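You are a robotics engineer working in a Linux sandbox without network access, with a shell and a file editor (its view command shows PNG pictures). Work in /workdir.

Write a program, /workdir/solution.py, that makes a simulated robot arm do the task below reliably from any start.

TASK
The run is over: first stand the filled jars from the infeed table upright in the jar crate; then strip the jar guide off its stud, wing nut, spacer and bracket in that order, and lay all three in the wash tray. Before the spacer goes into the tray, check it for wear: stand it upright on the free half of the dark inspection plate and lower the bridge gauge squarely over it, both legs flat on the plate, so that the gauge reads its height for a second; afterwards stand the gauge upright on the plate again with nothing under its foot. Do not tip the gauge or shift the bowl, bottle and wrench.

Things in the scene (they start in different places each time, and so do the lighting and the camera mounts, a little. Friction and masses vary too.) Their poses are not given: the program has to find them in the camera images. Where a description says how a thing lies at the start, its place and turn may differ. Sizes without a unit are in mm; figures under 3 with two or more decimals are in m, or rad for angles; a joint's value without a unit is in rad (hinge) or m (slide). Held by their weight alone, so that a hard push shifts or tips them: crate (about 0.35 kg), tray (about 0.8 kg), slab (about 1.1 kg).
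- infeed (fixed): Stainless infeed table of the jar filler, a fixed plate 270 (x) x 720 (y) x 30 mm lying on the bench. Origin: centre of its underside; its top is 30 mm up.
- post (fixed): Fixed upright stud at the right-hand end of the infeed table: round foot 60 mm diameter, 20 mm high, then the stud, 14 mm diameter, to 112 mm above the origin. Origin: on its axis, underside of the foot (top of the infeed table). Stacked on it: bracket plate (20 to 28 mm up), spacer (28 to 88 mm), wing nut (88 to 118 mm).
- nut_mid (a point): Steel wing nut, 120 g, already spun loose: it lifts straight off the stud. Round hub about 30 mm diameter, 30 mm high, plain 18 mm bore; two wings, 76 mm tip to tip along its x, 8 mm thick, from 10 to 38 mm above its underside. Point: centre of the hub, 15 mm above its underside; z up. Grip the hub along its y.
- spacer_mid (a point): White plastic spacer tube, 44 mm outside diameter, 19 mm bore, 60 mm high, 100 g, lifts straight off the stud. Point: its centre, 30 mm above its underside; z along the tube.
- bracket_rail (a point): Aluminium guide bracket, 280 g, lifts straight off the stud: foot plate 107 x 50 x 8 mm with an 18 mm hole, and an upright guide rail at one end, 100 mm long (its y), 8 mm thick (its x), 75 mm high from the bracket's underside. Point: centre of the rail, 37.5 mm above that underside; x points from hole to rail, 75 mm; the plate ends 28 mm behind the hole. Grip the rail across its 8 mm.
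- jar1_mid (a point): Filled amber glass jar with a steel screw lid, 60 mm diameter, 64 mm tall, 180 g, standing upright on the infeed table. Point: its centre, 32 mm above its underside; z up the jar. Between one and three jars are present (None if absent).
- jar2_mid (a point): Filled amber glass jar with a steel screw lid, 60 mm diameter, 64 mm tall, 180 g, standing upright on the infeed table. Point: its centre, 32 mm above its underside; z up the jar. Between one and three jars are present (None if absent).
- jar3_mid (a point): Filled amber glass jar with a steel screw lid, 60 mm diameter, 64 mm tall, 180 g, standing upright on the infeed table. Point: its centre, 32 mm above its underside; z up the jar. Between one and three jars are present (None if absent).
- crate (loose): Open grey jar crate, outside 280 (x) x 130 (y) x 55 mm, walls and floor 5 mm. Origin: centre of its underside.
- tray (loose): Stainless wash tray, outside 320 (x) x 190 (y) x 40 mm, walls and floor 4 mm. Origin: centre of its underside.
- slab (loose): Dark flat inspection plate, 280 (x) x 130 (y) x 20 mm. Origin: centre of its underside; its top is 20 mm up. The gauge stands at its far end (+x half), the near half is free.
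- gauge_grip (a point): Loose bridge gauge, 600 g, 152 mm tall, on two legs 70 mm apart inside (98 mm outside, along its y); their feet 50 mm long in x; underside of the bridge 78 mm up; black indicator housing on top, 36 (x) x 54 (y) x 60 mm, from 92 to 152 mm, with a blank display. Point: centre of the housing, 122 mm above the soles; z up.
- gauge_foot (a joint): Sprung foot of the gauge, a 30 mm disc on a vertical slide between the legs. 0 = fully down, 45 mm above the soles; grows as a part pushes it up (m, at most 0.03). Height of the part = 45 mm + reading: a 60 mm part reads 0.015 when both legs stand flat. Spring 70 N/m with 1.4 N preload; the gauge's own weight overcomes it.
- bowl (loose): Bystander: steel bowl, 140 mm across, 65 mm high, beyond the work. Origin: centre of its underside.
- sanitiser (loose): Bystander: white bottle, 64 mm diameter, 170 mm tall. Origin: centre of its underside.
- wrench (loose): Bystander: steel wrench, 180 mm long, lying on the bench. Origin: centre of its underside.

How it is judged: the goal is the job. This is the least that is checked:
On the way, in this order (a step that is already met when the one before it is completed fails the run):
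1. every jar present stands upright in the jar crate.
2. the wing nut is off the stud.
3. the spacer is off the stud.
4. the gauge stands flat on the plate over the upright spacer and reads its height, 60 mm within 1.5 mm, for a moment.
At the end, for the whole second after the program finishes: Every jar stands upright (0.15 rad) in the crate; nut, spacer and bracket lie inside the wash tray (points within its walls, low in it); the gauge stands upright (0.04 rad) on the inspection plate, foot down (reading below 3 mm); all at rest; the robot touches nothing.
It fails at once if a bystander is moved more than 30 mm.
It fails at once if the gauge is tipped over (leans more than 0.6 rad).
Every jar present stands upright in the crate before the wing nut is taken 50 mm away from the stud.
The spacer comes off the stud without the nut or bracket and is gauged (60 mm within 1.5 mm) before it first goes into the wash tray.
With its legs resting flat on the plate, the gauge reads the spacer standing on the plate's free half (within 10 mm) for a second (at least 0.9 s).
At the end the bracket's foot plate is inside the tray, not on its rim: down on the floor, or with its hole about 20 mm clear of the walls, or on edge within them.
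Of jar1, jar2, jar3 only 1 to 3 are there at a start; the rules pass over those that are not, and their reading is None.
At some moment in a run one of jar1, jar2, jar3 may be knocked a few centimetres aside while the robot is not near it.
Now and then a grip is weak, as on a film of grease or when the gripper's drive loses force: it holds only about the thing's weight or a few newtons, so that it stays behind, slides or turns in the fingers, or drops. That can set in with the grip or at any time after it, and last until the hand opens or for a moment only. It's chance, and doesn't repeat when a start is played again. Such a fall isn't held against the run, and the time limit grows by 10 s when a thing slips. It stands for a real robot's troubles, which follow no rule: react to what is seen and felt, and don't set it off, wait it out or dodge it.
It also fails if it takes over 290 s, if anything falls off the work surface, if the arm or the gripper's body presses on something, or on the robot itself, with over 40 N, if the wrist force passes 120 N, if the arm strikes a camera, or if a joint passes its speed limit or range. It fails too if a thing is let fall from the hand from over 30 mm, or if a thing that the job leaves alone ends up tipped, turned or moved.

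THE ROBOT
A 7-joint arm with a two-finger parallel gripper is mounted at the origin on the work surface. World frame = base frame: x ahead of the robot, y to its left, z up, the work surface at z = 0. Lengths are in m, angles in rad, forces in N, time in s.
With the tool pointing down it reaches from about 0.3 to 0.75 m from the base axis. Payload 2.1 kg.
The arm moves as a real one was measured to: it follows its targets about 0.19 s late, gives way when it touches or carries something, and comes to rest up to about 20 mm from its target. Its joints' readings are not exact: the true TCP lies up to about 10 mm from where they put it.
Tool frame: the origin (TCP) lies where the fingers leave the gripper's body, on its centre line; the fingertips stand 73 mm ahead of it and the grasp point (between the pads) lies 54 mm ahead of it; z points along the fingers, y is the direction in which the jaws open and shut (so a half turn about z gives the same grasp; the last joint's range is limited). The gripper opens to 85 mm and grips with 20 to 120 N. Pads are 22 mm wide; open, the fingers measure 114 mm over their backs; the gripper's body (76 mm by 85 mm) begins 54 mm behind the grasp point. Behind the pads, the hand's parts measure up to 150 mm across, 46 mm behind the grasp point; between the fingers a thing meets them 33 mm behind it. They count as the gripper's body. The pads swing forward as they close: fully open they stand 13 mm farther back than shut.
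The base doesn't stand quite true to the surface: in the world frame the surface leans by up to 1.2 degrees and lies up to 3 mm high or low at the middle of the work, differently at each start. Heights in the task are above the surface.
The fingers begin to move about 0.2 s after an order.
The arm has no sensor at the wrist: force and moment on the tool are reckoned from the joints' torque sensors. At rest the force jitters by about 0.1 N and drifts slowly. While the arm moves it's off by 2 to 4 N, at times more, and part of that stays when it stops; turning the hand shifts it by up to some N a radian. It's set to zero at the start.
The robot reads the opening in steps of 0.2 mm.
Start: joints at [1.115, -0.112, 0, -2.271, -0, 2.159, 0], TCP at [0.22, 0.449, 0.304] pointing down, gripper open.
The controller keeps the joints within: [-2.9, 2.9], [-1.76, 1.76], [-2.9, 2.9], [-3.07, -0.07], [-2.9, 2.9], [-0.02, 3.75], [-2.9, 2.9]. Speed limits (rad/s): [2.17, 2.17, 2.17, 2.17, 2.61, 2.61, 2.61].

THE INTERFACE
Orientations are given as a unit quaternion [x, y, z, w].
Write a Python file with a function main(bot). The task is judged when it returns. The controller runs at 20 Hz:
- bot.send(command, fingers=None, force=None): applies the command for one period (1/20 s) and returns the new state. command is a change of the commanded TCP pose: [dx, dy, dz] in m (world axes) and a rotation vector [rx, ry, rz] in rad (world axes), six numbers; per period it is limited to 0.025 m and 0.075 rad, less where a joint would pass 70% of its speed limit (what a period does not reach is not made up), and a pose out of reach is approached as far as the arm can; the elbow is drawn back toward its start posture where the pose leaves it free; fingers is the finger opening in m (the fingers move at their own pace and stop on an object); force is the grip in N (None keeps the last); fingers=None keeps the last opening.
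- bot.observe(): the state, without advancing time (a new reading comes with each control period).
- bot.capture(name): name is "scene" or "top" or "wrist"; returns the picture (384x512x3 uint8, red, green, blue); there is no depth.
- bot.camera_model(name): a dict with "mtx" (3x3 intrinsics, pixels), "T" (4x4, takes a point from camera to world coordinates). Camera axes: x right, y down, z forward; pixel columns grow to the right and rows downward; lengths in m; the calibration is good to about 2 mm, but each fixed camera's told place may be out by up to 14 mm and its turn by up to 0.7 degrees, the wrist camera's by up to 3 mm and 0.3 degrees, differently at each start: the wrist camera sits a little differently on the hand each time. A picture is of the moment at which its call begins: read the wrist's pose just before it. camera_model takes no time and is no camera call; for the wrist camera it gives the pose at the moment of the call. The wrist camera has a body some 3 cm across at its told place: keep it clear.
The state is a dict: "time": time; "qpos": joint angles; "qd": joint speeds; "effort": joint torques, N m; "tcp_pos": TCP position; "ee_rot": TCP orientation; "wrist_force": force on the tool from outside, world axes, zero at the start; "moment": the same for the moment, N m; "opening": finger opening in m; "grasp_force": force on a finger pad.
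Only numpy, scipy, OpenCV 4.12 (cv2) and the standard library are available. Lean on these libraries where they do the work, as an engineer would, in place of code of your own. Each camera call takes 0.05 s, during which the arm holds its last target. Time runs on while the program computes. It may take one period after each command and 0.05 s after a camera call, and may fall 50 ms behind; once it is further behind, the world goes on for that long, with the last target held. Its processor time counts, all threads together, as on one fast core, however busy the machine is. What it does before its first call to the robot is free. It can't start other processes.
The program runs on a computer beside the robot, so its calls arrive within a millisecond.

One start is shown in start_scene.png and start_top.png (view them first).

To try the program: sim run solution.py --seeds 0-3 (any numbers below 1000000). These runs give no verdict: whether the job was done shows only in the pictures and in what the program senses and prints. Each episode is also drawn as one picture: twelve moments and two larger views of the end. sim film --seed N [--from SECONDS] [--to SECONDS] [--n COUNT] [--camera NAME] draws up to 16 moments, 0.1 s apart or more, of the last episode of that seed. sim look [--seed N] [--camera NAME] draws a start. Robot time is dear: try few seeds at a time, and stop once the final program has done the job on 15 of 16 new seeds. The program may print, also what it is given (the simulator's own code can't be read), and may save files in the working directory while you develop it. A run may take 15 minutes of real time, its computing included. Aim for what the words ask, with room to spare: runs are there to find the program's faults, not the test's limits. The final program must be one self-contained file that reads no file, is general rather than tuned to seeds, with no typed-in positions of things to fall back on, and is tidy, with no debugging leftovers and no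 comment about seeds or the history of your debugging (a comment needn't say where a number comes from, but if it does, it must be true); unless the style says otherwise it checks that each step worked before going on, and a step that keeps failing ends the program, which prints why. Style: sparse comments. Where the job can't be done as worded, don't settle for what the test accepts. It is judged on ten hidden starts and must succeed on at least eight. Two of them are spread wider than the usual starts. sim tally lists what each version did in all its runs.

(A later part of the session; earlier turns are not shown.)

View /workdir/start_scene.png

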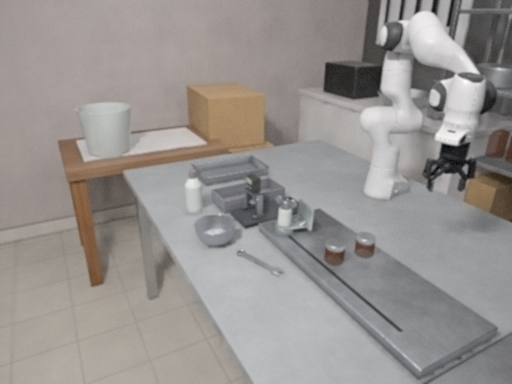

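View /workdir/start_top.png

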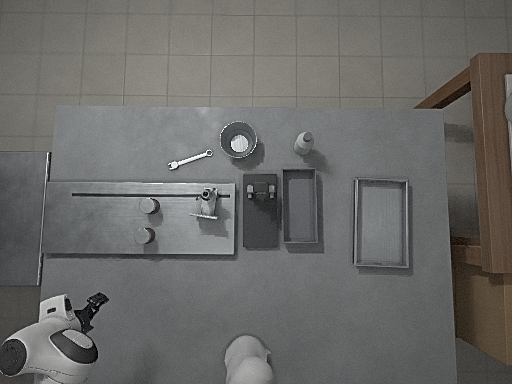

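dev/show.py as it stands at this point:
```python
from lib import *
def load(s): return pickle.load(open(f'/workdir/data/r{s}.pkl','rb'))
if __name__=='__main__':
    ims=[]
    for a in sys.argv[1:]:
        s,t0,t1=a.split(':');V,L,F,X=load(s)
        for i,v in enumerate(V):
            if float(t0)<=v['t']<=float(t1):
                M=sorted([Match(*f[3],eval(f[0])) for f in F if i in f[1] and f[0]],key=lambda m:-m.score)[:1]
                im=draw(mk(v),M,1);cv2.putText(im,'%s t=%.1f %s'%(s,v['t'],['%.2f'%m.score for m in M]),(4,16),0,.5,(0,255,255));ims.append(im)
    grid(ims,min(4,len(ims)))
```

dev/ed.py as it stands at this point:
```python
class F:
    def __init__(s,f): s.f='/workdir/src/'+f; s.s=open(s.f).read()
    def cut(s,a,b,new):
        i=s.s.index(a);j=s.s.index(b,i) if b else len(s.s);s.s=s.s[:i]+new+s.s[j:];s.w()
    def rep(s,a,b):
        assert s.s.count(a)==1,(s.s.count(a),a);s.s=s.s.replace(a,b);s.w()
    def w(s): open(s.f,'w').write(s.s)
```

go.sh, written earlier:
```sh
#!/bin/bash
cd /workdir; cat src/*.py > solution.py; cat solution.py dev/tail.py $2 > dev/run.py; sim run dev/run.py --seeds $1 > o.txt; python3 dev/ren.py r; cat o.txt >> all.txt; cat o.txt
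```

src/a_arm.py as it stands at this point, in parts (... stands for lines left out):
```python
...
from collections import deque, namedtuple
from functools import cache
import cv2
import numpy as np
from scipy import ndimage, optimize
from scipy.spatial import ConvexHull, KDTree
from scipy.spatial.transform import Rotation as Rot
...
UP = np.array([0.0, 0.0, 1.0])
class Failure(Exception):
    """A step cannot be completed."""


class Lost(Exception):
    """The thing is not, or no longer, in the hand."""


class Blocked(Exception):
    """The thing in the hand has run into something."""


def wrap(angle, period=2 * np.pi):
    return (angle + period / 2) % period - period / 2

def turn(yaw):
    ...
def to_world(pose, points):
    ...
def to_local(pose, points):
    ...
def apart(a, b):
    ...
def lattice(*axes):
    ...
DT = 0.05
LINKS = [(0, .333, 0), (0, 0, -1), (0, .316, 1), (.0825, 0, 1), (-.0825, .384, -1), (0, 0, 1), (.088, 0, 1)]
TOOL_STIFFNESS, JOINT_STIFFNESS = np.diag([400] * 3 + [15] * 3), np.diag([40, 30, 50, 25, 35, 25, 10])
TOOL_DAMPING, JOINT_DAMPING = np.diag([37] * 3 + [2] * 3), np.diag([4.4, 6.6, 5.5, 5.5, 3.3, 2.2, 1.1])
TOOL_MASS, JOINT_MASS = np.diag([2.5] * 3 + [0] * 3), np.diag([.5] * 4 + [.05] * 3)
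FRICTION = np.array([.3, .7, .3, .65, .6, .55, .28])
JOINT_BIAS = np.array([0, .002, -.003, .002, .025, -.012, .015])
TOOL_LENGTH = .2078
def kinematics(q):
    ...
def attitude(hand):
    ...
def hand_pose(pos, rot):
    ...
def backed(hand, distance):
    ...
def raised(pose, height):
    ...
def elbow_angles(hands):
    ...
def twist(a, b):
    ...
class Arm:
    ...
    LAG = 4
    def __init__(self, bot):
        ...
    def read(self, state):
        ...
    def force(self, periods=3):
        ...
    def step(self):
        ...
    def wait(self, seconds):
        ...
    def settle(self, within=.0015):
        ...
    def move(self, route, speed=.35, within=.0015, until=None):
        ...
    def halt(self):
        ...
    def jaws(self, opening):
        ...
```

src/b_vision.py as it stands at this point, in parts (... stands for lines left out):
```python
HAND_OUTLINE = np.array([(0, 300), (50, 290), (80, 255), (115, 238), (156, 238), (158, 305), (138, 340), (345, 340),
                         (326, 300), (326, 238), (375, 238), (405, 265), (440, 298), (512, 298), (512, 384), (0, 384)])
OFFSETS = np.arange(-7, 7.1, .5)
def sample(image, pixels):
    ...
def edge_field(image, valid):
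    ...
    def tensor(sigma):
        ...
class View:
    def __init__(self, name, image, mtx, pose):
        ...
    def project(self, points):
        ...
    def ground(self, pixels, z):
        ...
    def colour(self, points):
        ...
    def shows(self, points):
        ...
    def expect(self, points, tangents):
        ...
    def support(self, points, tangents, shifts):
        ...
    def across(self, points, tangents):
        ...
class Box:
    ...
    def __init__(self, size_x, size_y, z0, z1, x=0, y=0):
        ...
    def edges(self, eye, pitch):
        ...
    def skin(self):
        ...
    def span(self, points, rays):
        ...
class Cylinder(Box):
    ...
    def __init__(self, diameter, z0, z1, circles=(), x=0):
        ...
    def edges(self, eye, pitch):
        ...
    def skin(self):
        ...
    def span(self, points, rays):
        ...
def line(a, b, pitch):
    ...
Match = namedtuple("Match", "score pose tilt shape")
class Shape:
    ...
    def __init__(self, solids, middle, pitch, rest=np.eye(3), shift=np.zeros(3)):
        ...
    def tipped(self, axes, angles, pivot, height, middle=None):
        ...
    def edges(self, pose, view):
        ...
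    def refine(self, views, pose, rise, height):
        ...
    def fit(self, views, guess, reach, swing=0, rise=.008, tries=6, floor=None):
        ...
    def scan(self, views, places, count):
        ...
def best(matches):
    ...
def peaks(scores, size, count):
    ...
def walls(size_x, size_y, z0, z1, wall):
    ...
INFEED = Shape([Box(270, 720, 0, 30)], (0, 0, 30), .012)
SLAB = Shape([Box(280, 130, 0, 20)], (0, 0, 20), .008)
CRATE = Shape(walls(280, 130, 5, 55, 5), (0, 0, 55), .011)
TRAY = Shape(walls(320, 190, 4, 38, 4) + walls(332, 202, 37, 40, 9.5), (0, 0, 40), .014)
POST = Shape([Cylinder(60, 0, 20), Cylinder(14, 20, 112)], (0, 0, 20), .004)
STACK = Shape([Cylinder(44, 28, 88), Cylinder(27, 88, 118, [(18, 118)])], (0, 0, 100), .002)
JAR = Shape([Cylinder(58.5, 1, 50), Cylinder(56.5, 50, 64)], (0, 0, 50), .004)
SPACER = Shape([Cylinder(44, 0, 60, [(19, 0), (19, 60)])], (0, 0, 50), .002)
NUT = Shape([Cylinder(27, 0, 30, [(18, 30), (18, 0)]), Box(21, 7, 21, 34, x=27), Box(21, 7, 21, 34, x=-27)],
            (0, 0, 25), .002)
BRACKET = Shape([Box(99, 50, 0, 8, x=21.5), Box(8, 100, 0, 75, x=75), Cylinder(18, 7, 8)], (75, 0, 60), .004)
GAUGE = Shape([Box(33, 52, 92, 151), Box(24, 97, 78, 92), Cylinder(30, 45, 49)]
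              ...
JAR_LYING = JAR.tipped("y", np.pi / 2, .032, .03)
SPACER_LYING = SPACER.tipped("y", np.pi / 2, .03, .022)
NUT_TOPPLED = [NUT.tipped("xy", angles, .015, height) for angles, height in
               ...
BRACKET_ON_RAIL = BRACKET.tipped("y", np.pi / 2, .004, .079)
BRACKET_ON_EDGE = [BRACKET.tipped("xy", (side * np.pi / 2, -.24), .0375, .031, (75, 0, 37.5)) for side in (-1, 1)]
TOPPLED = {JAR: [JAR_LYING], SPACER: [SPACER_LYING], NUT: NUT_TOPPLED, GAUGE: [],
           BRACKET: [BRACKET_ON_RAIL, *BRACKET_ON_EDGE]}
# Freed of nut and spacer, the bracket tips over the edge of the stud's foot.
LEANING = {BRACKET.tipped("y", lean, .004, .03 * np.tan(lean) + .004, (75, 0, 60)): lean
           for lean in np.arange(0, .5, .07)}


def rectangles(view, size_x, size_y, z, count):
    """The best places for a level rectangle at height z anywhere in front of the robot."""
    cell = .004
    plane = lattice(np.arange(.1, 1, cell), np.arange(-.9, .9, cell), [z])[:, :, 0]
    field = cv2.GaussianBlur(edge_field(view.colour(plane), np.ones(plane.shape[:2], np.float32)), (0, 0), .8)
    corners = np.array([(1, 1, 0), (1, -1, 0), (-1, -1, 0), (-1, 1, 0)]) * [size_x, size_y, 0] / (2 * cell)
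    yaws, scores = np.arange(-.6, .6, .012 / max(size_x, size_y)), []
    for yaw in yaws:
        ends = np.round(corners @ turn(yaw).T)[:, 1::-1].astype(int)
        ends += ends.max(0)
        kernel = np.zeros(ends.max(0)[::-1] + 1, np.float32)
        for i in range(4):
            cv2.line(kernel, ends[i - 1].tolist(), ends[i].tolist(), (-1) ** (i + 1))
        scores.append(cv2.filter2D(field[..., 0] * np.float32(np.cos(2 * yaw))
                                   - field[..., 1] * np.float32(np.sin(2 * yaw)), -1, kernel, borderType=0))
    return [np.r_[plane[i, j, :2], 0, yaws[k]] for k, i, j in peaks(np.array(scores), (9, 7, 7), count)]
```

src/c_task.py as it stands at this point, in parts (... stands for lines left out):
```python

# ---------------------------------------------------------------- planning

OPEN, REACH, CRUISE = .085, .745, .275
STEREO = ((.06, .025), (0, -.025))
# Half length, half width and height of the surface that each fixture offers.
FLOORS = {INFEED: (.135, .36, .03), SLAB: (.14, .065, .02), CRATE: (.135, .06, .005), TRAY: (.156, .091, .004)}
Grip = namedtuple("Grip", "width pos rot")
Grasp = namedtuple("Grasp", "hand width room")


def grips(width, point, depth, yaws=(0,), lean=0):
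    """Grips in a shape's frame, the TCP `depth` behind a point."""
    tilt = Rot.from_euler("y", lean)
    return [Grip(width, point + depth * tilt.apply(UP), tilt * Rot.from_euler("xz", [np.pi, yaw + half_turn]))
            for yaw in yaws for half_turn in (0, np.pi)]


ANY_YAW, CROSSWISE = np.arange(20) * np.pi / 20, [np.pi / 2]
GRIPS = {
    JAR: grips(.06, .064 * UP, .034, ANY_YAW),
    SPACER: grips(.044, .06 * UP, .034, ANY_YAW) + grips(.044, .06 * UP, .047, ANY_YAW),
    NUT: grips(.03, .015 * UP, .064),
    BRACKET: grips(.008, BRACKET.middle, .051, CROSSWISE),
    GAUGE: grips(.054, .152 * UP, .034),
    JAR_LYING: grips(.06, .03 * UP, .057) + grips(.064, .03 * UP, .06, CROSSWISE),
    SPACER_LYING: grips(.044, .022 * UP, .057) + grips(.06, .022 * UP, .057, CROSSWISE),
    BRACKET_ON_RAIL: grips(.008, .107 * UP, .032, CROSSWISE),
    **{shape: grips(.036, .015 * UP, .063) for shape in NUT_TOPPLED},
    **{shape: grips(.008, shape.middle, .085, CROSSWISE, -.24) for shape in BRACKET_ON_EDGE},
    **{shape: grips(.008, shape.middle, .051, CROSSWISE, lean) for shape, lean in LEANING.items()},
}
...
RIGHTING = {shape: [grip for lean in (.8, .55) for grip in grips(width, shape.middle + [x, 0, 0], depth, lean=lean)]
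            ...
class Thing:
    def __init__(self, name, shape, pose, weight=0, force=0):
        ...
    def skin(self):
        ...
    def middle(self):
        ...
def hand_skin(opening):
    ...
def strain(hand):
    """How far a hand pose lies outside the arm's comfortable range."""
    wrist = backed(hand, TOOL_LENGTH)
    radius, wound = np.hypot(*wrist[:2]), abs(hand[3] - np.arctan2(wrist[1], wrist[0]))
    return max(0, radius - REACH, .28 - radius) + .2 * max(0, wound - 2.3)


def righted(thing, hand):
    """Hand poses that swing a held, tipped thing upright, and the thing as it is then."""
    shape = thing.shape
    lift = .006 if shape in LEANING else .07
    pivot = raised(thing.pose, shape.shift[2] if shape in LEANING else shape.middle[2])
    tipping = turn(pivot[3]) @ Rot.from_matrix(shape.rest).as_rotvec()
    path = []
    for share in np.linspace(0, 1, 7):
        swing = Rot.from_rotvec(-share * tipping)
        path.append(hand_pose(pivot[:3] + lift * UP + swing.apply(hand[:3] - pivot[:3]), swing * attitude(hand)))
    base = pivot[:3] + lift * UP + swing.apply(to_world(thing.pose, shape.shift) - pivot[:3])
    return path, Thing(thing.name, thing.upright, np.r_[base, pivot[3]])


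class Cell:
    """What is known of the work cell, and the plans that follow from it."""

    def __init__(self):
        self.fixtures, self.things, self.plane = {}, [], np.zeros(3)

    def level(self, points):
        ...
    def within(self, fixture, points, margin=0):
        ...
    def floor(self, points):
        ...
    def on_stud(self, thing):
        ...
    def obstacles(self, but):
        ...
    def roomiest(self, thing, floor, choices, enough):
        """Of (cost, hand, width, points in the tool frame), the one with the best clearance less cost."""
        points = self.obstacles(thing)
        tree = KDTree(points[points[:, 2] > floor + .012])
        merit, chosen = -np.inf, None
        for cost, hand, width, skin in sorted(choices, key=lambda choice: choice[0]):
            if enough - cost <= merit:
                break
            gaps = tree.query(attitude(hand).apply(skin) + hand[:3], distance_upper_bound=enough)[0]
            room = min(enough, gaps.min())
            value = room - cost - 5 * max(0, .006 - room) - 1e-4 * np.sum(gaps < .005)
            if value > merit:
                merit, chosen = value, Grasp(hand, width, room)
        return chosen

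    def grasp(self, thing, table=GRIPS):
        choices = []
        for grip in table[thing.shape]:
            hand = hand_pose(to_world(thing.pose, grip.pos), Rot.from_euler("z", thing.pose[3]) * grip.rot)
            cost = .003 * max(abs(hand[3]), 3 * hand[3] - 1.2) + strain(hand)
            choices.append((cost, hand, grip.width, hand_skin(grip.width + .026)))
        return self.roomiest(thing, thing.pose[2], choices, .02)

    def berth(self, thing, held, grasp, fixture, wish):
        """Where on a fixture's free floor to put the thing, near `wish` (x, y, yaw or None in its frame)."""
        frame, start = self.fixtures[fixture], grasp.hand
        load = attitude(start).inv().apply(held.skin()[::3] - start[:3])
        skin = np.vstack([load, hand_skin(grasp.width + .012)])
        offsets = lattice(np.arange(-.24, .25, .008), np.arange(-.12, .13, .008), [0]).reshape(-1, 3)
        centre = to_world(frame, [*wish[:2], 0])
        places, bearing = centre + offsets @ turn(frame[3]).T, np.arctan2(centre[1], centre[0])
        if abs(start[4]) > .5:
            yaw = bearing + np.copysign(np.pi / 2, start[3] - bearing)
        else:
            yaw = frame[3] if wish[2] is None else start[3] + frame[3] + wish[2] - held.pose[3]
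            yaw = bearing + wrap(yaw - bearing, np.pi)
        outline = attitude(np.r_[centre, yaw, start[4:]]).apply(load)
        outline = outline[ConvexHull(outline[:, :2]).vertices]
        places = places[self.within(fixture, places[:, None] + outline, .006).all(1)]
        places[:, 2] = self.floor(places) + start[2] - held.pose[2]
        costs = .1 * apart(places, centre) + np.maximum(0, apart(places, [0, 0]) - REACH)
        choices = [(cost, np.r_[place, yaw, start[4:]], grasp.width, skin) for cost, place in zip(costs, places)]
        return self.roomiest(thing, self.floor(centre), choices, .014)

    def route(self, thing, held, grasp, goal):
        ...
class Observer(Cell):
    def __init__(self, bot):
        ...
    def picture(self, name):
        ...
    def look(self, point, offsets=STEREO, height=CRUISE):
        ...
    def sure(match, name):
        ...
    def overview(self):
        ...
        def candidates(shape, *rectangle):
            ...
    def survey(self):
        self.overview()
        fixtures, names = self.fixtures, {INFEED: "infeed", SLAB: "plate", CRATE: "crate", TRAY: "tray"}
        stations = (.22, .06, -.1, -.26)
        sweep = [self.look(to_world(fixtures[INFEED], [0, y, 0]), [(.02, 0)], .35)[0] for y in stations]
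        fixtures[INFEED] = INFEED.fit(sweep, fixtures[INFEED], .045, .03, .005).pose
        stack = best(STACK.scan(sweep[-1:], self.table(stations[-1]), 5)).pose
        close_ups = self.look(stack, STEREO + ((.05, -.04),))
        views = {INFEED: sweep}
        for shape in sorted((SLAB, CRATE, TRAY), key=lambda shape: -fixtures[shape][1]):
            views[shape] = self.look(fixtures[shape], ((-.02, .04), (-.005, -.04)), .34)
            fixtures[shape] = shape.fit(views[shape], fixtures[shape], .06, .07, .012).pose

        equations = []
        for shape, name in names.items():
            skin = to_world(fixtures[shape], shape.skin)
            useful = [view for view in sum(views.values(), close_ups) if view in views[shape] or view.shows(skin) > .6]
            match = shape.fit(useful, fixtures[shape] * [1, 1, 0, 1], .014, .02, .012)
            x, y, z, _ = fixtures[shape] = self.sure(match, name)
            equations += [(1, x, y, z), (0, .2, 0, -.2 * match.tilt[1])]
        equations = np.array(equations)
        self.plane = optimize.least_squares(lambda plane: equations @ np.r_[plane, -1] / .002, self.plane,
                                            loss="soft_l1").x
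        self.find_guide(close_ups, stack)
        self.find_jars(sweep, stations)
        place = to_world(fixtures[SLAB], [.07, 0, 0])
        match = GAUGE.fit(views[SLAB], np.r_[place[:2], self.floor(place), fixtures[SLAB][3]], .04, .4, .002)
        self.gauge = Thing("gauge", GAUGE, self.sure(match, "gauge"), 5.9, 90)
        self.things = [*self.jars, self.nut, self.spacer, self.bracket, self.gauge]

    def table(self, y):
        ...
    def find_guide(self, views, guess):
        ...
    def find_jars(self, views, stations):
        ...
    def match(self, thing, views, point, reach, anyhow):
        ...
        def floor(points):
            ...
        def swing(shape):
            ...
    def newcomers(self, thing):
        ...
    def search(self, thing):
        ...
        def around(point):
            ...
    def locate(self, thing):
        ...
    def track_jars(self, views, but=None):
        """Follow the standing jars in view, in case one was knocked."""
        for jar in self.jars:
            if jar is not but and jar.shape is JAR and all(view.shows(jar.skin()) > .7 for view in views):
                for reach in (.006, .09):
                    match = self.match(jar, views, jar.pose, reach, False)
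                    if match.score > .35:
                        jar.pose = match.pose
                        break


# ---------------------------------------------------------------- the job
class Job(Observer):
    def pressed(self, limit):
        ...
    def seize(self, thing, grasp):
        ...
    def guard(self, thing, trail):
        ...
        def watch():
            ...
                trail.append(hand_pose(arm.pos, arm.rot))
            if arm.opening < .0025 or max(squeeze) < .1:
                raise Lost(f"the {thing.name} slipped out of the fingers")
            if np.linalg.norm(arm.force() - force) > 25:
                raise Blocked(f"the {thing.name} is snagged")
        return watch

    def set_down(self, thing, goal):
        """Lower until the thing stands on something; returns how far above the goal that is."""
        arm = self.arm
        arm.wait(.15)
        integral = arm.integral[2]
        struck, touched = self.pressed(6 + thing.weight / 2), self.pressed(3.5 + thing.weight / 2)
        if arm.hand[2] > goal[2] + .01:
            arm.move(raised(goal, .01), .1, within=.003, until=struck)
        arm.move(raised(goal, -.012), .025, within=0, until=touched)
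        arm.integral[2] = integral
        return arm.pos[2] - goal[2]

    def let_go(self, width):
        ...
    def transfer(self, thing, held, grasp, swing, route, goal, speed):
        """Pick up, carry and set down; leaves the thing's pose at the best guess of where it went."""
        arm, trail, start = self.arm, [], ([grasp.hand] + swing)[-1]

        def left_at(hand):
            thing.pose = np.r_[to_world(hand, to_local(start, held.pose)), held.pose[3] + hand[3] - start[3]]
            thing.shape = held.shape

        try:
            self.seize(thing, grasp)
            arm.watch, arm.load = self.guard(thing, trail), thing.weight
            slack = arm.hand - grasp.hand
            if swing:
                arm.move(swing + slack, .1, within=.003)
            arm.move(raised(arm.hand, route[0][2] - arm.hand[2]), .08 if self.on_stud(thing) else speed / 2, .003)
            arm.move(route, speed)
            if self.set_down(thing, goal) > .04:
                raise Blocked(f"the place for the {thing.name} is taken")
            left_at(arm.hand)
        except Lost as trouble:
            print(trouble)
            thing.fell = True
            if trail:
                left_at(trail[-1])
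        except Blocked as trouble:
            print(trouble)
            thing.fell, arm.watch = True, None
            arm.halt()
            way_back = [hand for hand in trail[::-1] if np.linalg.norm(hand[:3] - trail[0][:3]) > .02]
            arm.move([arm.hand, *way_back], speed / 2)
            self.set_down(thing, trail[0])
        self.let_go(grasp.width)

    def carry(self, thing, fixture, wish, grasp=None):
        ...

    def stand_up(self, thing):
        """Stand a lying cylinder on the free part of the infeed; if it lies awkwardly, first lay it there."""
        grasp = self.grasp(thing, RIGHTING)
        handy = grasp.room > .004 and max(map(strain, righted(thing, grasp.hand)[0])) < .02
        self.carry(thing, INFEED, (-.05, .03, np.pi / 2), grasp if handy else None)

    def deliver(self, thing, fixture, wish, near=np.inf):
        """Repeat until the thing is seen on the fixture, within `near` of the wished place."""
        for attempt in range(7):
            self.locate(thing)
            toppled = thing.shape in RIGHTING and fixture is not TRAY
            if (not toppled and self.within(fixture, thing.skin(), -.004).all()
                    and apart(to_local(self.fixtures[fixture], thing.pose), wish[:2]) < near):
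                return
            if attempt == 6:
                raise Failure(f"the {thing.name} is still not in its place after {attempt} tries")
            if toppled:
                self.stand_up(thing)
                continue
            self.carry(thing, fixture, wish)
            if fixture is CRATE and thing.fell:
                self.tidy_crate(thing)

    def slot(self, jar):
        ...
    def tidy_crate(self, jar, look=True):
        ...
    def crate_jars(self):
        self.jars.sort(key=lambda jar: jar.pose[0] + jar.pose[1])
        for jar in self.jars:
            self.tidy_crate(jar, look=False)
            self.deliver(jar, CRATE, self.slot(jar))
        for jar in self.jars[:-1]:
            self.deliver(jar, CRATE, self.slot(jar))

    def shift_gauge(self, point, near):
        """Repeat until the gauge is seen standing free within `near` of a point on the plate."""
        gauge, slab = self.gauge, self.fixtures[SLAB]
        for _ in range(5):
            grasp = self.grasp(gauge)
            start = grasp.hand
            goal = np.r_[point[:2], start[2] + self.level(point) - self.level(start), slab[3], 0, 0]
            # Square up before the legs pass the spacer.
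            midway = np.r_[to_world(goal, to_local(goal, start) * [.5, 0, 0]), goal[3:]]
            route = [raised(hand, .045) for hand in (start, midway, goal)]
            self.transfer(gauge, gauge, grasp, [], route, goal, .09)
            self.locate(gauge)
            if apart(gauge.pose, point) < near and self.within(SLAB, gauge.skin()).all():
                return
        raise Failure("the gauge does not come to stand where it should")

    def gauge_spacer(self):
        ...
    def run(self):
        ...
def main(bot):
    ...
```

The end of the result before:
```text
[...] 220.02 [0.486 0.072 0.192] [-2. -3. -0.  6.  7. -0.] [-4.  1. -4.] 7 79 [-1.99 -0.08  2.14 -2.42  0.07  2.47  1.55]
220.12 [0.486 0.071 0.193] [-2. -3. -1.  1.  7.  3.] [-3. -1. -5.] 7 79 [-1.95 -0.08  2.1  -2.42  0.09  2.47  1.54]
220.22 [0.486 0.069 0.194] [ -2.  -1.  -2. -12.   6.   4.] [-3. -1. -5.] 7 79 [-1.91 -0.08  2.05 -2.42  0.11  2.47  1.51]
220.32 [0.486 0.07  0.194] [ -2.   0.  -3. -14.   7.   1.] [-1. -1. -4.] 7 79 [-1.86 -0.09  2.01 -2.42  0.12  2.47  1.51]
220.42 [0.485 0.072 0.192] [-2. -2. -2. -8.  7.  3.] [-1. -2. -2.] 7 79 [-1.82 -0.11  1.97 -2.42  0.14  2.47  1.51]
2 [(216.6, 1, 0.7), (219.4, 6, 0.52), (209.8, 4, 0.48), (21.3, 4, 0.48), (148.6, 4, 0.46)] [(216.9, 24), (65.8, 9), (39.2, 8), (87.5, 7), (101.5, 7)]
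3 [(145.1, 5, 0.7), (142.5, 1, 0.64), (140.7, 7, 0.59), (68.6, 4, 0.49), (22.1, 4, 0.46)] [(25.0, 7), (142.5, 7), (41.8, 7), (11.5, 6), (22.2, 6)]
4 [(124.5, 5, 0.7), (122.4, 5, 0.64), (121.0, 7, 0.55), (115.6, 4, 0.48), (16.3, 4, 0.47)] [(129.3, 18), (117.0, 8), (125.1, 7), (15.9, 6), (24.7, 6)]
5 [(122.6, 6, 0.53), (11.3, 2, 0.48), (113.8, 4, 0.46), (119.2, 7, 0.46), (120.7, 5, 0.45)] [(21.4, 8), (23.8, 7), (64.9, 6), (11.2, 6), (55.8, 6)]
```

```bash
cd /workdir; python3 - <<'E'
import sys;sys.path.insert(0,'dev')
from show import *
L=load(4)[1]
for l in L[(L[:,0]>128)&(L[:,0]<130.5)][::2]: print('%.2f'%l[0],l[1:4],np.round(l[4:10]*1e3),np.round(l[10:13]),'%.0f %.0f'%(l[13]*1e3,l[14]),np.round(l[15:22],2))
E
python3 - <<'E'
import sys;sys.path.insert(0,'dev')
from ed import F
a=F('a_arm.py')
a.rep('class Blocked','class Slack(Exception):\n    """The grip has lost its force."""\n\n\nclass Blocked')
v=F('b_vision.py')
v.cut('LEANING = ','\n\ndef rectangles','LEANING = [BRACKET.tipped("y", lean, .004, .03 * np.tan(lean) + .004, (75, 0, 60)) for lean in np.arange(0, .5, .07)]\n')
c=F('c_task.py')
c.rep("grips(.008, shape.middle, .051, CROSSWISE, lean) for shape, lean in LEANING.items()}","grips(.008 + .02 * shape.rest[0, 2], shape.middle, .051, CROSSWISE) for shape in LEANING}")
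c.rep("    return max(0, radius - REACH, .28 - radius) + .2 * max(0, wound - 2.3)","    outward = np.hypot(*hand[:2]) - radius\n    return max(0, radius - REACH, .28 - radius, outward - .09) + .2 * max(0, wound - 2.3)")
c.cut("def righted","class Cell",'''def levelled(bracket, hand):
    """Hand poses that lift the leaning bracket's rail until it is level, and the bracket as it is then."""
    lean, hole = np.arcsin(bracket.shape.rest[0, 2]), raised(bracket.pose, bracket.shape.shift[2])
    arc = to_world(hole, Rot.from_euler("y", np.linspace(lean, 0, 6)).apply(BRACKET.middle))
    return [np.r_[hand[:3] + point - arc[0], hand[3:]] for point in arc], Thing(bracket.name, BRACKET, hole)


def righted(thing, hand):
    """Hand poses that swing a lying cylinder upright, and the thing as it is then."""
    centre = thing.middle()
    tipping = turn(thing.pose[3]) @ [0, np.pi / 2, 0]
    # The hand ends up leaning sideways, which keeps the wrist out of its singularity.
    veer = wrap(np.arctan2(centre[1], centre[0]) + np.pi / 2 - hand[3], np.pi)
    path = []
    for share in np.linspace(0, 1, 9):
        swing = Rot.from_rotvec(share * veer * UP) * Rot.from_rotvec(-share * tipping)
        path.append(hand_pose(raised(centre, .08) + swing.apply(hand[:3] - centre), swing * attitude(hand)))
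    return path, Thing(thing.name, thing.upright, raised(thing.pose, .08 + thing.shape.middle[2] + thing.shape.shift[0]))


''')
c.cut("    def grasp(self","    def berth",'''    def grasp(self, thing, table=GRIPS):
        choices = []
        for grip in table[thing.shape]:
            hand = hand_pose(to_world(thing.pose, grip.pos), Rot.from_euler("z", thing.pose[3]) * grip.rot)
            cost = .003 * max(abs(hand[3]), 3 * hand[3] - 1.2) + strain(hand)
            for play, penalty in ((.026, 0), (.012, .009)):
                swept = np.vstack([hand_skin(grip.width), hand_skin(grip.width + play)])
                choices.append((cost + penalty, Grasp(hand, grip.width, play), swept))
        return self.roomiest(thing, thing.pose[2], choices, .02)

''')
c.rep('namedtuple("Grasp", "hand width room")','namedtuple("Grasp", "hand width play room", defaults=[0])')
c.rep("Of (cost, hand, width, points","Of (cost, grasp, points");c.rep("for cost, hand, width, skin in","for cost, grasp, skin in")
c.rep("attitude(hand).apply(skin) + hand[:3], distance","attitude(grasp.hand).apply(skin) + grasp.hand[:3], distance");c.rep("Grasp(hand, width, room)","grasp._replace(room=room)")
c.rep("[(cost, np.r_[place, yaw, start[4:]], grasp.width, skin) for","[(cost, grasp._replace(hand=np.r_[place, yaw, start[4:]]), skin) for")
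c.cut("    def seize","    def set_down",'''    def seize(self, thing, grasp, swing):
        arm, hand, leaning = self.arm, grasp.hand, thing.shape in LEANING
        near = backed(hand, .06)
        arm.fingers, arm.grip = min(OPEN, grasp.width + grasp.play), 25 if leaning else thing.force
        arm.move(np.r_[near[:2], arm.hand[2], hand[3:]], within=.003)
        if arm.move([near, hand], 6 * grasp.play, until=self.pressed(9)) and arm.pos[2] > hand[2] + .006:
            raise Lost(f"the fingers met something above the {thing.name}")
        arm.jaws(0)
        arm.halt()
        if leaning:
            arm.move([pose for pose in swing[:-1] if pose[2] > arm.pos[2]] + swing[-1:], .05, within=.003)
            arm.grip = thing.force
            arm.jaws(0)
            arm.halt()
        if abs(arm.opening + .001 - (.008 if leaning else grasp.width)) > (.012 if thing.shape in NUT_TOPPLED else .003):
            raise Lost(f"the fingers closed to {1000 * arm.opening:.0f} mm on the {thing.name}")

    def guard(self, thing, trail):
        """A check for every period of a carry; `trail` gathers the hand's poses while the grip is whole."""
        arm, obstacles = self.arm, self.obstacles(thing)[::3]
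        opening, force, squeeze = arm.opening, arm.force(), deque([thing.force], maxlen=12)
        trail.append(arm.hand)

        def can_land():
            if apart(arm.pos, trail[0]) < .004 and apart(arm.hand, trail[0]) < .004:
                return True
            around = obstacles[apart(obstacles, arm.hand) < (.12 if thing is self.bracket else .07)]
            return abs(arm.hand[4]) < .1 and np.all(np.abs(around[:, 2] - self.floor(arm.hand)) < .008)

        def watch():
            squeeze.append(arm.state["grasp_force"])
            whole = arm.opening > opening - .003 and squeeze[-1] > .1
            if whole:
                trail.append(hand_pose(arm.pos, arm.rot))
            if arm.opening < .0025 or max(squeeze) < .1:
                raise Lost(f"the {thing.name} slipped out of the fingers")
            if np.linalg.norm(arm.force() - force) > 25:
                raise Blocked(f"the {thing.name} is snagged")
            if whole and max(squeeze[-1], squeeze[-2]) < thing.force / 4 and can_land():
                raise Slack(f"the grip on the {thing.name} has gone weak")
        return watch

''')
c.rep("        arm, obstacles = self.arm, self.obstacles(thing)[::3]\n","        arm, obstacles = self.arm, self.obstacles(thing)[::3]\n        obstacles = obstacles[~self.within(INFEED, obstacles, .005) | (obstacles[:, 2] > self.floor(obstacles) + .008)]\n")
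c.cut("        try:\n            self.seize","    def deliver",'''        try:
            self.seize(thing, grasp, swing)
            arm.watch, arm.load = self.guard(thing, trail), thing.weight
            if swing and thing.shape in RIGHTING:
                arm.move(swing, .12, within=.003)
            arm.move(raised(arm.hand, route[0][2] - arm.hand[2]), .08 if self.on_stud(thing) else speed / 2, .003)
            arm.move(route, speed)
            if self.set_down(thing, goal) > .04:
                raise Blocked(f"the place for the {thing.name} is taken")
            left_at(arm.hand)
        except (Lost, Slack, Blocked) as trouble:
            print(trouble)
            outcome, arm.watch = type(trouble), None
            if outcome is Blocked:
                arm.halt()
                arm.move([arm.hand] + [hand for hand in trail[::-1] if np.abs(hand - trail[0])[:3].max() > .02], speed / 2)
                self.set_down(thing, trail[0])
            elif outcome is Slack:
                lift = 0 if apart(arm.hand, trail[0]) < .004 else self.floor(arm.hand) - held.pose[2]
                self.set_down(thing, np.r_[arm.hand[:2], trail[0][2] + lift, arm.hand[3:]])
                left_at(arm.hand)
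            elif trail:
                left_at(trail[-1])
            thing.fell = outcome is not Blocked
        self.let_go(grasp.width)
        return outcome

    def carry(self, thing, fixture, wish, righting=None):
        """With a righting grasp, a lying cylinder is swung upright on the way."""
        grasp, swing, held = righting or self.grasp(thing), [], thing
        if righting or thing.shape in LEANING:
            swing, held = (righted if righting else levelled)(thing, grasp.hand)
        start = grasp._replace(hand=swing[-1]) if swing else grasp
        goal = self.berth(thing, held, start, fixture, wish).hand
        return self.transfer(thing, held, grasp, swing, self.route(thing, held, start, goal), goal, .25)

    def stand_up(self, thing):
        """Stand a lying cylinder on the free part of the infeed; if it lies awkwardly, first lay it there."""
        grasp = self.grasp(thing, RIGHTING)
        handy = grasp.room > .004 and max(map(strain, righted(thing, grasp.hand)[0])) < .02
        self.carry(thing, INFEED, (-.02, .06, np.pi / 2), grasp if handy else None)

''')
c.rep("arm, trail, start = self.arm, [], ([grasp.hand] + swing)[-1]","arm, trail, start, outcome = self.arm, [], ([grasp.hand] + swing)[-1], None")
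c.rep("leaves the thing's pose at the best guess of where it went.","notes where the thing went and returns the kind of trouble met, if any.")
c.cut("                continue\n            self.carry","    def shift_gauge",'''            elif self.carry(thing, fixture, wish) is Blocked and fixture is CRATE:
                self.inspect_crate()
                self.make_room(thing)

    def slot(self, jar):
        """The crate is filled from the far end."""
        return -.088 + .08 * self.jars[::-1].index(jar), 0, None

    def inspect_crate(self):
        views = self.look(self.fixtures[CRATE], OVERHEAD, .34)
        match = CRATE.fit(views, self.fixtures[CRATE], .03, .1, .001)
        if match.score > CRATE.refine(views, self.fixtures[CRATE], .001, match.pose[2]).score + .05:
            self.fixtures[CRATE] = match.pose
        return self.track_jars(views)

    def make_room(self, jar):
        """Put back any knocked jar that leaves this one no place in the crate."""
        for other in self.jars[:self.jars.index(jar)]:
            astray = apart(to_local(self.fixtures[CRATE], other.pose), self.slot(other)[:2]) > .02
            if astray and self.berth(jar, jar, self.grasp(jar), CRATE, self.slot(jar)).room < .004:
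                self.deliver(other, CRATE, self.slot(other), .02)

    def crate_jars(self):
        self.jars.sort(key=lambda jar: jar.pose[0] + jar.pose[1])
        for jar in self.jars:
            self.make_room(jar)
            self.deliver(jar, CRATE, self.slot(jar))
        seen = self.inspect_crate()
        for jar in self.jars:
            if jar not in seen or not self.within(CRATE, jar.pose):
                self.deliver(jar, CRATE, self.slot(jar))

''')
c.rep("((-.02, .04), (-.005, -.04))","OVERHEAD");c.rep("STEREO = ((.06, .025), (0, -.025))","STEREO, OVERHEAD = ((.06, .025), (0, -.025)), ((-.02, .04), (-.005, -.04))")
c.rep('''in case one was knocked."""\n''','''in case one was knocked; returns those seen."""\n        seen = []\n''')
c.rep('''                        jar.pose = match.pose
                        break
''','''                        jar.pose = match.pose
                        seen.append(jar)
                        break
        return seen
''')
E
time ./go.sh 6-9 | grep -vE "drawn|loc (JAR|SPACER|GAUGE) 0.[4-7]"
```

```text
128.02 [0.546 0.116 0.283] [-1. -0. -2.  0.  2. -4.] [ 3.  6. -2.] 7 80 [ 0.17  0.08  0.05 -2.1  -0.03  2.19  1.77]
128.12 [0.56  0.099 0.281] [-0. -2. -1.  1.  2. -4.] [ 4.  6. -3.] 7 80 [ 0.15  0.11  0.03 -2.06 -0.03  2.18  1.73]
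128.22 [0.576 0.078 0.279] [ 1. -1.  1.  1.  1. -3.] [ 4.  3. -1.] 7 80 [ 0.13  0.15  0.01 -2.02 -0.02  2.18  1.69]
128.32 [0.588 0.061 0.271] [ 2.  1.  3. -5.  1.  1.] [ 5.  3. -1.] 7 80 [ 0.11  0.18 -0.   -1.99 -0.02  2.18  1.66]
128.42 [0.595 0.05  0.257] [ 4.  3.  4. -6. -1.  2.] [ 4.  2. -0.] 7 80 [ 0.09  0.22 -0.01 -1.98 -0.02  2.21  1.64]
128.52 [0.6   0.047 0.238] [ 4.  2.  2. -4.  2.  1.] [ 3.  4. -2.] 7 80 [ 0.09  0.26 -0.01 -1.98 -0.02  2.25  1.63]
128.62 [0.608 0.043 0.221] [ 3. -1. -0. -3. -2. -1.] [ 2.  7. -4.] 7 80 [ 0.09  0.3  -0.01 -1.96 -0.01  2.27  1.62]
128.72 [0.62  0.033 0.206] [ 0. -3. -0. -3. -6. -2.] [ 4.  5. -3.] 7 80 [ 0.07  0.36 -0.02 -1.92 -0.01  2.28  1.6 ]
128.82 [0.629 0.019 0.19 ] [-1. -3.  3. -4. -2. -0.] [ 4.  4. -3.] 7 80 [ 0.05  0.4  -0.02 -1.9  -0.01  2.31  1.58]
128.92 [0.638 0.004 0.177] [ 1.  1.  4. -3. -2.  1.] [-1.  5.  9.] 7 82 [ 0.03  0.44 -0.03 -1.86 -0.01  2.32  1.56]
129.02 [ 0.651 -0.009  0.178] [-1.  3. -5. -4.  9.  0.] [4. 5. 2.] 7 81 [ 0.01  0.47 -0.03 -1.82  0.    2.32  1.53]
129.12 [ 0.658 -0.023  0.173] [ -2.   0. -12.  -6.  19.  -1.] [-1.  7. 18.] 7 83 [-0.01  0.5  -0.03 -1.8   0.01  2.33  1.51]
129.22 [ 0.66  -0.042  0.168] [ -1.  -1. -17.  -5.  25.  -0.] [4. 5. 4.] 7 81 [-0.03  0.51 -0.04 -1.79  0.01  2.34  1.49]
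129.32 [ 0.658 -0.066  0.152] [  1.   2. -17.   0.  17.   5.] [4. 4. 3.] 7 81 [-0.06  0.54 -0.04 -1.78  0.01  2.34  1.46]
129.42 [ 0.655 -0.089  0.134] [ 4.  5. -4. -0. -3.  4.] [ 4.  5. -3.] 7 80 [-0.09  0.58 -0.04 -1.76  0.01  2.34  1.41]
129.52 [ 0.656 -0.11   0.126] [  5.   3.   9.  -5. -17.   1.] [ 4.  6. -6.] 7 80 [-0.12  0.61 -0.04 -1.74  0.02  2.34  1.38]
129.62 [ 0.661 -0.132  0.13 ] [  2.  -1.  11.  -5. -11.  -0.] [ 4.  5. -6.] 7 80 [-0.15  0.62 -0.05 -1.71  0.02  2.34  1.35]
129.72 [ 0.662 -0.158  0.14 ] [-2. -1.  2. -1.  5. -0.] [ 5.  5. -1.] 7 80 [-0.19  0.62 -0.05 -1.68  0.02  2.32  1.31]
129.82 [ 0.659 -0.183  0.143] [-1. -0. -5. -3.  5. -2.] [ 3.  6. -1.] 7 80 [-0.22  0.63 -0.05 -1.66  0.03  2.3   1.27]
129.92 [ 0.658 -0.207  0.14 ] [ 2. -1. -5. -7.  0. -3.] [ 3.  6. -2.] 7 81 [-0.26  0.65 -0.05 -1.63  0.03  2.29  1.24]
130.02 [ 0.659 -0.231  0.136] [ 2. -1. -0. -6.  1. -2.] [ 3.  7. -2.] 7 80 [-0.29  0.68 -0.06 -1.59  0.03  2.28  1.21]
130.12 [ 0.66  -0.254  0.134] [ 1. -2.  3. -5. -0. -3.] [ 5.  5. -3.] 7 80 [-0.32  0.71 -0.06 -1.54  0.03  2.26  1.17]
130.22 [ 0.66  -0.277  0.138] [ 0. -3.  3. -6. -1. -3.] [ 6.  5. -5.] 7 80 [-0.35  0.73 -0.06 -1.49  0.03  2.23  1.15]
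130.32 [ 0.659 -0.296  0.15 ] [ 1. -3. -0. -4.  2. -2.] [ 3.  5. -5.] 7 80 [-0.38  0.73 -0.06 -1.46  0.03  2.2   1.13]
130.42 [ 0.658 -0.31   0.164] [ 2. -1. -1. -3.  4. -2.] [ 5.  6. -4.] 7 80 [-0.39  0.73 -0.06 -1.42  0.03  2.16  1.11]
seed 6: ran (176.59 s, 7.44 s of it while the program computed)
  peaks (forces smoothed over 0.04 s; joint_speed as a share of its limit): {'wrist_N': 10.27, 'joint_speed': 0.48}
  printed:
      20.1 survey 3 jars INFEED 0.39 STACK 0.45 STACK 0.17 STACK 0.16 STACK 0.13 STACK 0.14 CRATE 0.41 SLAB 0.46 TRAY 0.47 INFEED 0.39 SLAB 0.46 CRATE 0.37 TRAY 0.47 STACK 0.31 NUT 0.29 BRACKET 0.39 JAR 0.54 JAR 0.55 JAR 0.57 JAR 0.60 JAR 0.53 JAR 0.55 GAUGE 0.51 [ 0.0106 -0.0091  0.0002] stud dz 1.7
      28.0   seize jar open 58.8 [ 0.3 -0.4  1.4] [-1.4215  0.      0.    ] room 0.020
      34.6   down jar [ 0.2 -0.6  3.1] [ 0.6345 -0.1307  0.1078  0.0338  0.      0.    ]
      44.7   seize jar open 58.8 [0.3 0.1 1.5] [-0.0696  0.      0.    ] room 0.020
      51.8   down jar [-0.3  0.7 -1.1] [ 0.5545 -0.1334  0.1085  0.0338  0.      0.    ]
      61.3   seize jar open 58.8 [ 0.5 -0.5  1.4] [0.0746 0.     0.    ] room 0.020
      67.3   down jar [0.5 0.6 4.2] [ 0.4746 -0.1361  0.1093  0.0338  0.      0.    ]
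      75.5 loc NUT 0.33 [ 0.5818  0.0687  0.1253 -1.0071]
      78.8   seize wing nut open 28.0 [0.4 0.3 0.9] [-1.0071  0.      0.    ] room 0.008
      86.1   down wing nut [ 0.3 -0.   1.8] [ 0.5024 -0.4523  0.0889  0.0424  0.      0.    ]
      89.9 loc NUT 0.48 [ 0.5039 -0.452   0.0095  0.0506]
      94.0 loc SPACER 0.38 [0.5798 0.0689 0.0665 0.1143]
      96.9   seize spacer open 43.1 [-0.  -0.2  0.5] [-0.0428  0.      0.    ] room 0.006
     104.3   down spacer [-0.2 -0.9  1.8] [ 0.489  -0.2757  0.1331 -0.0234  0.      0.    ]
     112.8   seize gauge open 52.9 [-0.2 -0.3  0.2] [0.0662 0.     0.    ] room 0.020
     118.6   down gauge [-0.  -0.6  0.2] [ 0.4935 -0.2764  0.2129 -0.0234  0.      0.    ]
     124.5   seize gauge open 52.9 [-0.  -0.2  0.6] [-0.024  0.     0.   ] room 0.020
     130.3   down gauge [0.2 0.1 0.9] [ 0.6239 -0.2788  0.2114 -0.0234  0.      0.    ]
     141.0   seize spacer open 43.9 [-0.4 -0.6  1.3] [0.0477 0.     0.    ] room 0.020
     146.1   down spacer [-0.5  0.5  2.8] [ 0.4771 -0.5175  0.1042  0.0424  0.      0.    ]
     154.1 loc list(LEANING)[6] 0.51 [0.5813 0.0687 0.0585 2.8325]
     161.5   seize bracket open 6.9 [16.5 -5.3 33.7] [-1.8799  0.      0.    ] room 0.017
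     170.2   down bracket [ 0.9 -0.2  4.6] [ 0.3319 -0.4916  0.1225 -1.5284  0.      0.    ]
     175.3 loc BRACKET 0.58 [ 0.4089 -0.4888  0.0115  3.184 ]
     175.3 job done
    KEY 127879574
seed 7: ran (161.8 s, 7.35 s of it while the program computed)
  peaks (forces smoothed over 0.04 s; joint_speed as a share of its limit): {'wrist_N': 11.04, 'joint_speed': 0.48}
  printed:
      20.1 survey 2 jars INFEED 0.44 STACK 0.51 STACK 0.18 STACK 0.20 STACK 0.20 STACK 0.17 SLAB 0.53 CRATE 0.40 TRAY 0.55 INFEED 0.44 SLAB 0.42 CRATE 0.37 TRAY 0.54 STACK 0.33 NUT 0.34 BRACKET 0.26 JAR 0.41 JAR 0.50 JAR 0.43 JAR 0.48 GAUGE 0.50 [-0.0017  0.0092  0.0129] stud dz 1.8
      27.3   seize jar open 58.8 [ 1.  -0.4  1.9] [-0.004  0.     0.   ] room 0.020
      34.3   down jar [ 0.6  0.9 -0.5] [ 0.4836 -0.2213  0.1029 -0.0339  0.      0.    ]
      45.1   seize jar open 58.8 [ 0.6 -0.1  2.1] [-0.0434  0.      0.    ] room 0.020
      52.9   down jar [-0.5  0.5 -1.1] [ 0.4996 -0.2218  0.103  -0.0339  0.      0.    ]
      61.5 loc NUT 0.37 [0.5857 0.1464 0.1258 0.8729]
      64.7   seize wing nut open 28.0 [ 0.1 -0.1  0.1] [0.8729 0.     0.    ] room 0.008
      72.9   down wing nut [ 0.2 -0.1  1.5] [ 0.6081 -0.3772  0.082   0.0265  0.      0.    ]
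      76.7 loc NUT 0.46 [ 0.6117 -0.3786  0.0027  0.0479]
      83.5   seize spacer open 43.5 [-0.2  0.   0.5] [0.0025 0.     0.    ] room 0.010
      89.9   down spacer [ 0.7 -0.4 -0.5] [ 0.4786 -0.0378  0.1292 -0.0603  0.      0.    ]
      98.4   seize gauge open 53.1 [ 0.3 -0.   1.2] [0.0445 0.     0.    ] room 0.020
     104.0   down gauge [0.2 0.  0.6] [ 0.4839 -0.0401  0.2066 -0.0603  0.      0.    ]
     110.0   seize gauge open 53.1 [ 0.1 -0.2  1.1] [-0.0579  0.      0.    ] room 0.020
     115.5   down gauge [-0.5 -0.1  2. ] [ 0.6134 -0.046   0.2078 -0.0603  0.      0.    ]
     126.2   seize spacer open 43.9 [ 0.2 -0.8  1.4] [0.0143 0.     0.    ] room 0.020
     131.7   down spacer [-0.2  0.2  2.6] [ 0.5901 -0.4497  0.0959  0.0265  0.      0.    ]
     140.0 loc list(LEANING)[6] 0.44 [0.5894 0.1483 0.0567 3.1158]
     147.3   seize bracket open 6.9 [17.5 -0.4 33.2] [-1.5966  0.     -0.    ] room 0.013
     155.3   down bracket [-0.6 -0.6  3.8] [ 0.4373 -0.4217  0.1119 -1.5443  0.     -0.    ]
     160.5 loc BRACKET 0.59 [ 0.5143 -0.4196 -0.0002  3.1746]
     160.5 job done
    KEY 136201120
seed 8: ran (164.11 s, 7.56 s of it while the program computed)
  peaks (forces smoothed over 0.04 s; joint_speed as a share of its limit): {'wrist_N': 11.36, 'joint_speed': 0.48}
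  printed:
      20.1 survey 2 jars INFEED 0.46 STACK 0.47 STACK 0.16 STACK 0.15 STACK 0.17 STACK 0.12 SLAB 0.37 CRATE 0.44 TRAY 0.53 INFEED 0.46 SLAB 0.34 CRATE 0.38 TRAY 0.54 STACK 0.38 NUT 0.36 BRACKET 0.37 JAR 0.51 JAR 0.43 JAR 0.56 JAR 0.57 GAUGE 0.52 [ 0.0049 -0.0059 -0.0052] stud dz 1.6
      27.1   seize jar open 58.8 [ 0.5 -0.   1.6] [-0.0442  0.      0.    ] room 0.020
      35.1   down jar [ 0.2 -0.  -0.4] [ 0.5963 -0.1703  0.1053 -0.0488  0.      0.    ]
      45.4   seize jar open 58.8 [0.3 0.1 1.4] [0.0416 0.     0.    ] room 0.020
      52.9   down jar [ 0.4  0.4 -2.5] [ 0.5164 -0.1664  0.1058 -0.0488  0.      0.    ]
      61.5 loc NUT 0.38 [0.5971 0.1673 0.1203 0.2649]
      64.2   seize wing nut open 28.0 [ 0.5 -0.5  0.5] [0.2649 0.     0.    ] room 0.008
      72.0   down wing nut [0.2 0.  4.8] [ 0.6665 -0.3323  0.0857 -0.0303  0.      0.    ]
      75.7 loc NUT 0.46 [ 0.6678 -0.3338  0.0068 -0.0409]
      79.5 loc SPACER 0.36 [ 0.5971  0.167   0.066  -0.0285]
      82.4   seize spacer open 43.5 [-0.2  0.1  0.5] [-0.0285  0.      0.    ] room 0.011
      88.3   down spacer [ 0.2 -0.1  0. ] [ 0.5333 -0.0312  0.129   0.0279  0.      0.    ]
      96.9   seize gauge open 53.1 [-0.   0.   0.5] [-0.0602  0.      0.    ] room 0.020
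     102.7   down gauge [ 0.5 -0.1 -0.3] [ 0.5379 -0.0317  0.208   0.0279  0.      0.    ]
     108.7   seize gauge open 52.9 [ 0.  -0.2  0.7] [0.0242 0.     0.    ] room 0.020
     114.5   down gauge [0.2 0.1 1.6] [ 0.6683 -0.0275  0.2077  0.0279  0.      0.    ]
     125.2   seize spacer open 43.9 [ 0.1 -0.7  1.4] [0.0745 0.     0.    ] room 0.020
     132.2   down spacer [ 0.6 -0.2 -2.7] [ 0.6286 -0.3952  0.1013 -0.0303  0.      0.    ]
     140.3 loc list(LEANING)[6] 0.45 [ 0.5991  0.1668  0.0528 -3.1862]
     147.7   seize bracket open 6.9 [16.9 -0.6 33.4] [-1.6154  0.      0.    ] room 0.015
     157.6   down bracket [ 0.2 -1.1  2.7] [ 0.5101 -0.3436  0.1187 -1.6011  0.      0.    ]
     162.8 loc BRACKET 0.60 [ 0.5871 -0.3467  0.0072 -3.1724]
     162.8 job done
    KEY 126430807
seed 9: ran (211.27 s, 8.62 s of it while the program computed)
  peaks (forces smoothed over 0.04 s; joint_speed as a share of its limit): {'wrist_N': 20.08, 'joint_speed': 0.48}
  printed:
      20.8 survey 3 jars INFEED 0.37 STACK 0.43 STACK 0.17 STACK 0.11 STACK 0.13 STACK 0.14 SLAB 0.51 CRATE 0.47 TRAY 0.49 INFEED 0.37 SLAB 0.41 CRATE 0.43 TRAY 0.49 STACK 0.34 NUT 0.32 BRACKET 0.33 JAR 0.54 JAR 0.55 JAR 0.59 JAR 0.55 JAR 0.51 GAUGE 0.48 [ 0.008  -0.0123 -0.0129] stud dz 2.5
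      28.1   seize jar open 58.8 [ 0.4 -0.4  1.1] [0.1094 0.     0.    ] room 0.020
      36.4   down jar [-0.7 -0.2 -2.5] [ 0.6504 -0.284   0.1067  0.0253  0.      0.    ]
      46.6   seize jar open 58.8 [ 0.9 -0.7  1.6] [-0.0011  0.      0.    ] room 0.020
      52.9   down jar [-0.  -1.4 60.6] [ 0.5704 -0.286   0.1077  0.0253  0.      0.    ]
      52.9 the place for the jar is taken
      61.5   down jar [ 1.3 -0.8 -1. ] [ 0.4518  0.337   0.1271 -0.0011  0.      0.    ]
      73.6   seize jar open 58.8 [ 0.9 -0.7  1.6] [-0.0024  0.      0.    ] room 0.020
      81.3   down jar [-0.4  0.3 -3.3] [ 0.5465 -0.2866  0.108   0.0253  0.      0.    ]
      92.1   seize jar open 58.8 [ 0.5 -0.2  1.5] [0.0033 0.     0.    ] room 0.020
     100.2   down jar [ 0.4  0.5 -3. ] [ 0.4825 -0.2883  0.1088  0.0253  0.      0.    ]
     108.7 loc NUT 0.32 [0.6346 0.1192 0.1193 0.7219]
     111.7   seize wing nut open 28.0 [-0.  -0.7  0.1] [0.7219 0.     0.    ] room 0.008
     119.8   down wing nut [ 0.3  0.2 -0.3] [ 0.533  -0.4371  0.0901  0.0269  0.      0.    ]
     123.6 loc NUT 0.51 [ 0.5338 -0.436   0.0102  0.0325]
     129.6   seize spacer open 42.3 [-0.2 -0.6  0.4] [-0.0662  0.      0.    ] room 0.007
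     135.3   down spacer [0.2 1.  1.4] [ 0.558  -0.1124  0.1296  0.037   0.      0.    ]
     144.0   seize gauge open 53.1 [-0.1 -0.2  0.4] [0.0742 0.     0.    ] room 0.020
     149.5   down gauge [ 0.1 -0.1 -0.4] [ 0.5629 -0.1098  0.2093  0.037   0.      0.    ]
     155.5   seize gauge open 52.9 [-0.1 -0.1  0.7] [0.0404 0.     0.    ] room 0.020
     161.3   down gauge [0.2 0.2 1.6] [ 0.6929 -0.1074  0.2072  0.037   0.      0.    ]
     172.6   seize spacer open 41.9 [-0.  -0.6  1.3] [-0.0544  0.      0.    ] room 0.020
     179.2   down spacer [0.3 0.4 0.8] [ 0.515  -0.5096  0.1062  0.0269  0.      0.    ]
     187.8 loc list(LEANING)[6] 0.47 [0.6368 0.1195 0.0505 3.2216]
     194.9   seize bracket open 7.1 [17.3  1.4 33.7] [-1.4908  0.      0.    ] room 0.015
     204.8   down bracket [ 0.4 -0.4 -0.1] [ 0.3622 -0.4817  0.1247 -1.5439  0.      0.    ]
     210.0 loc BRACKET 0.56 [ 0.4376 -0.48    0.0127  3.1616]
     210.0 job done
    KEY 126107221
4 run

real	4m57.463s
user	0m0.076s
sys	0m0.036s
```

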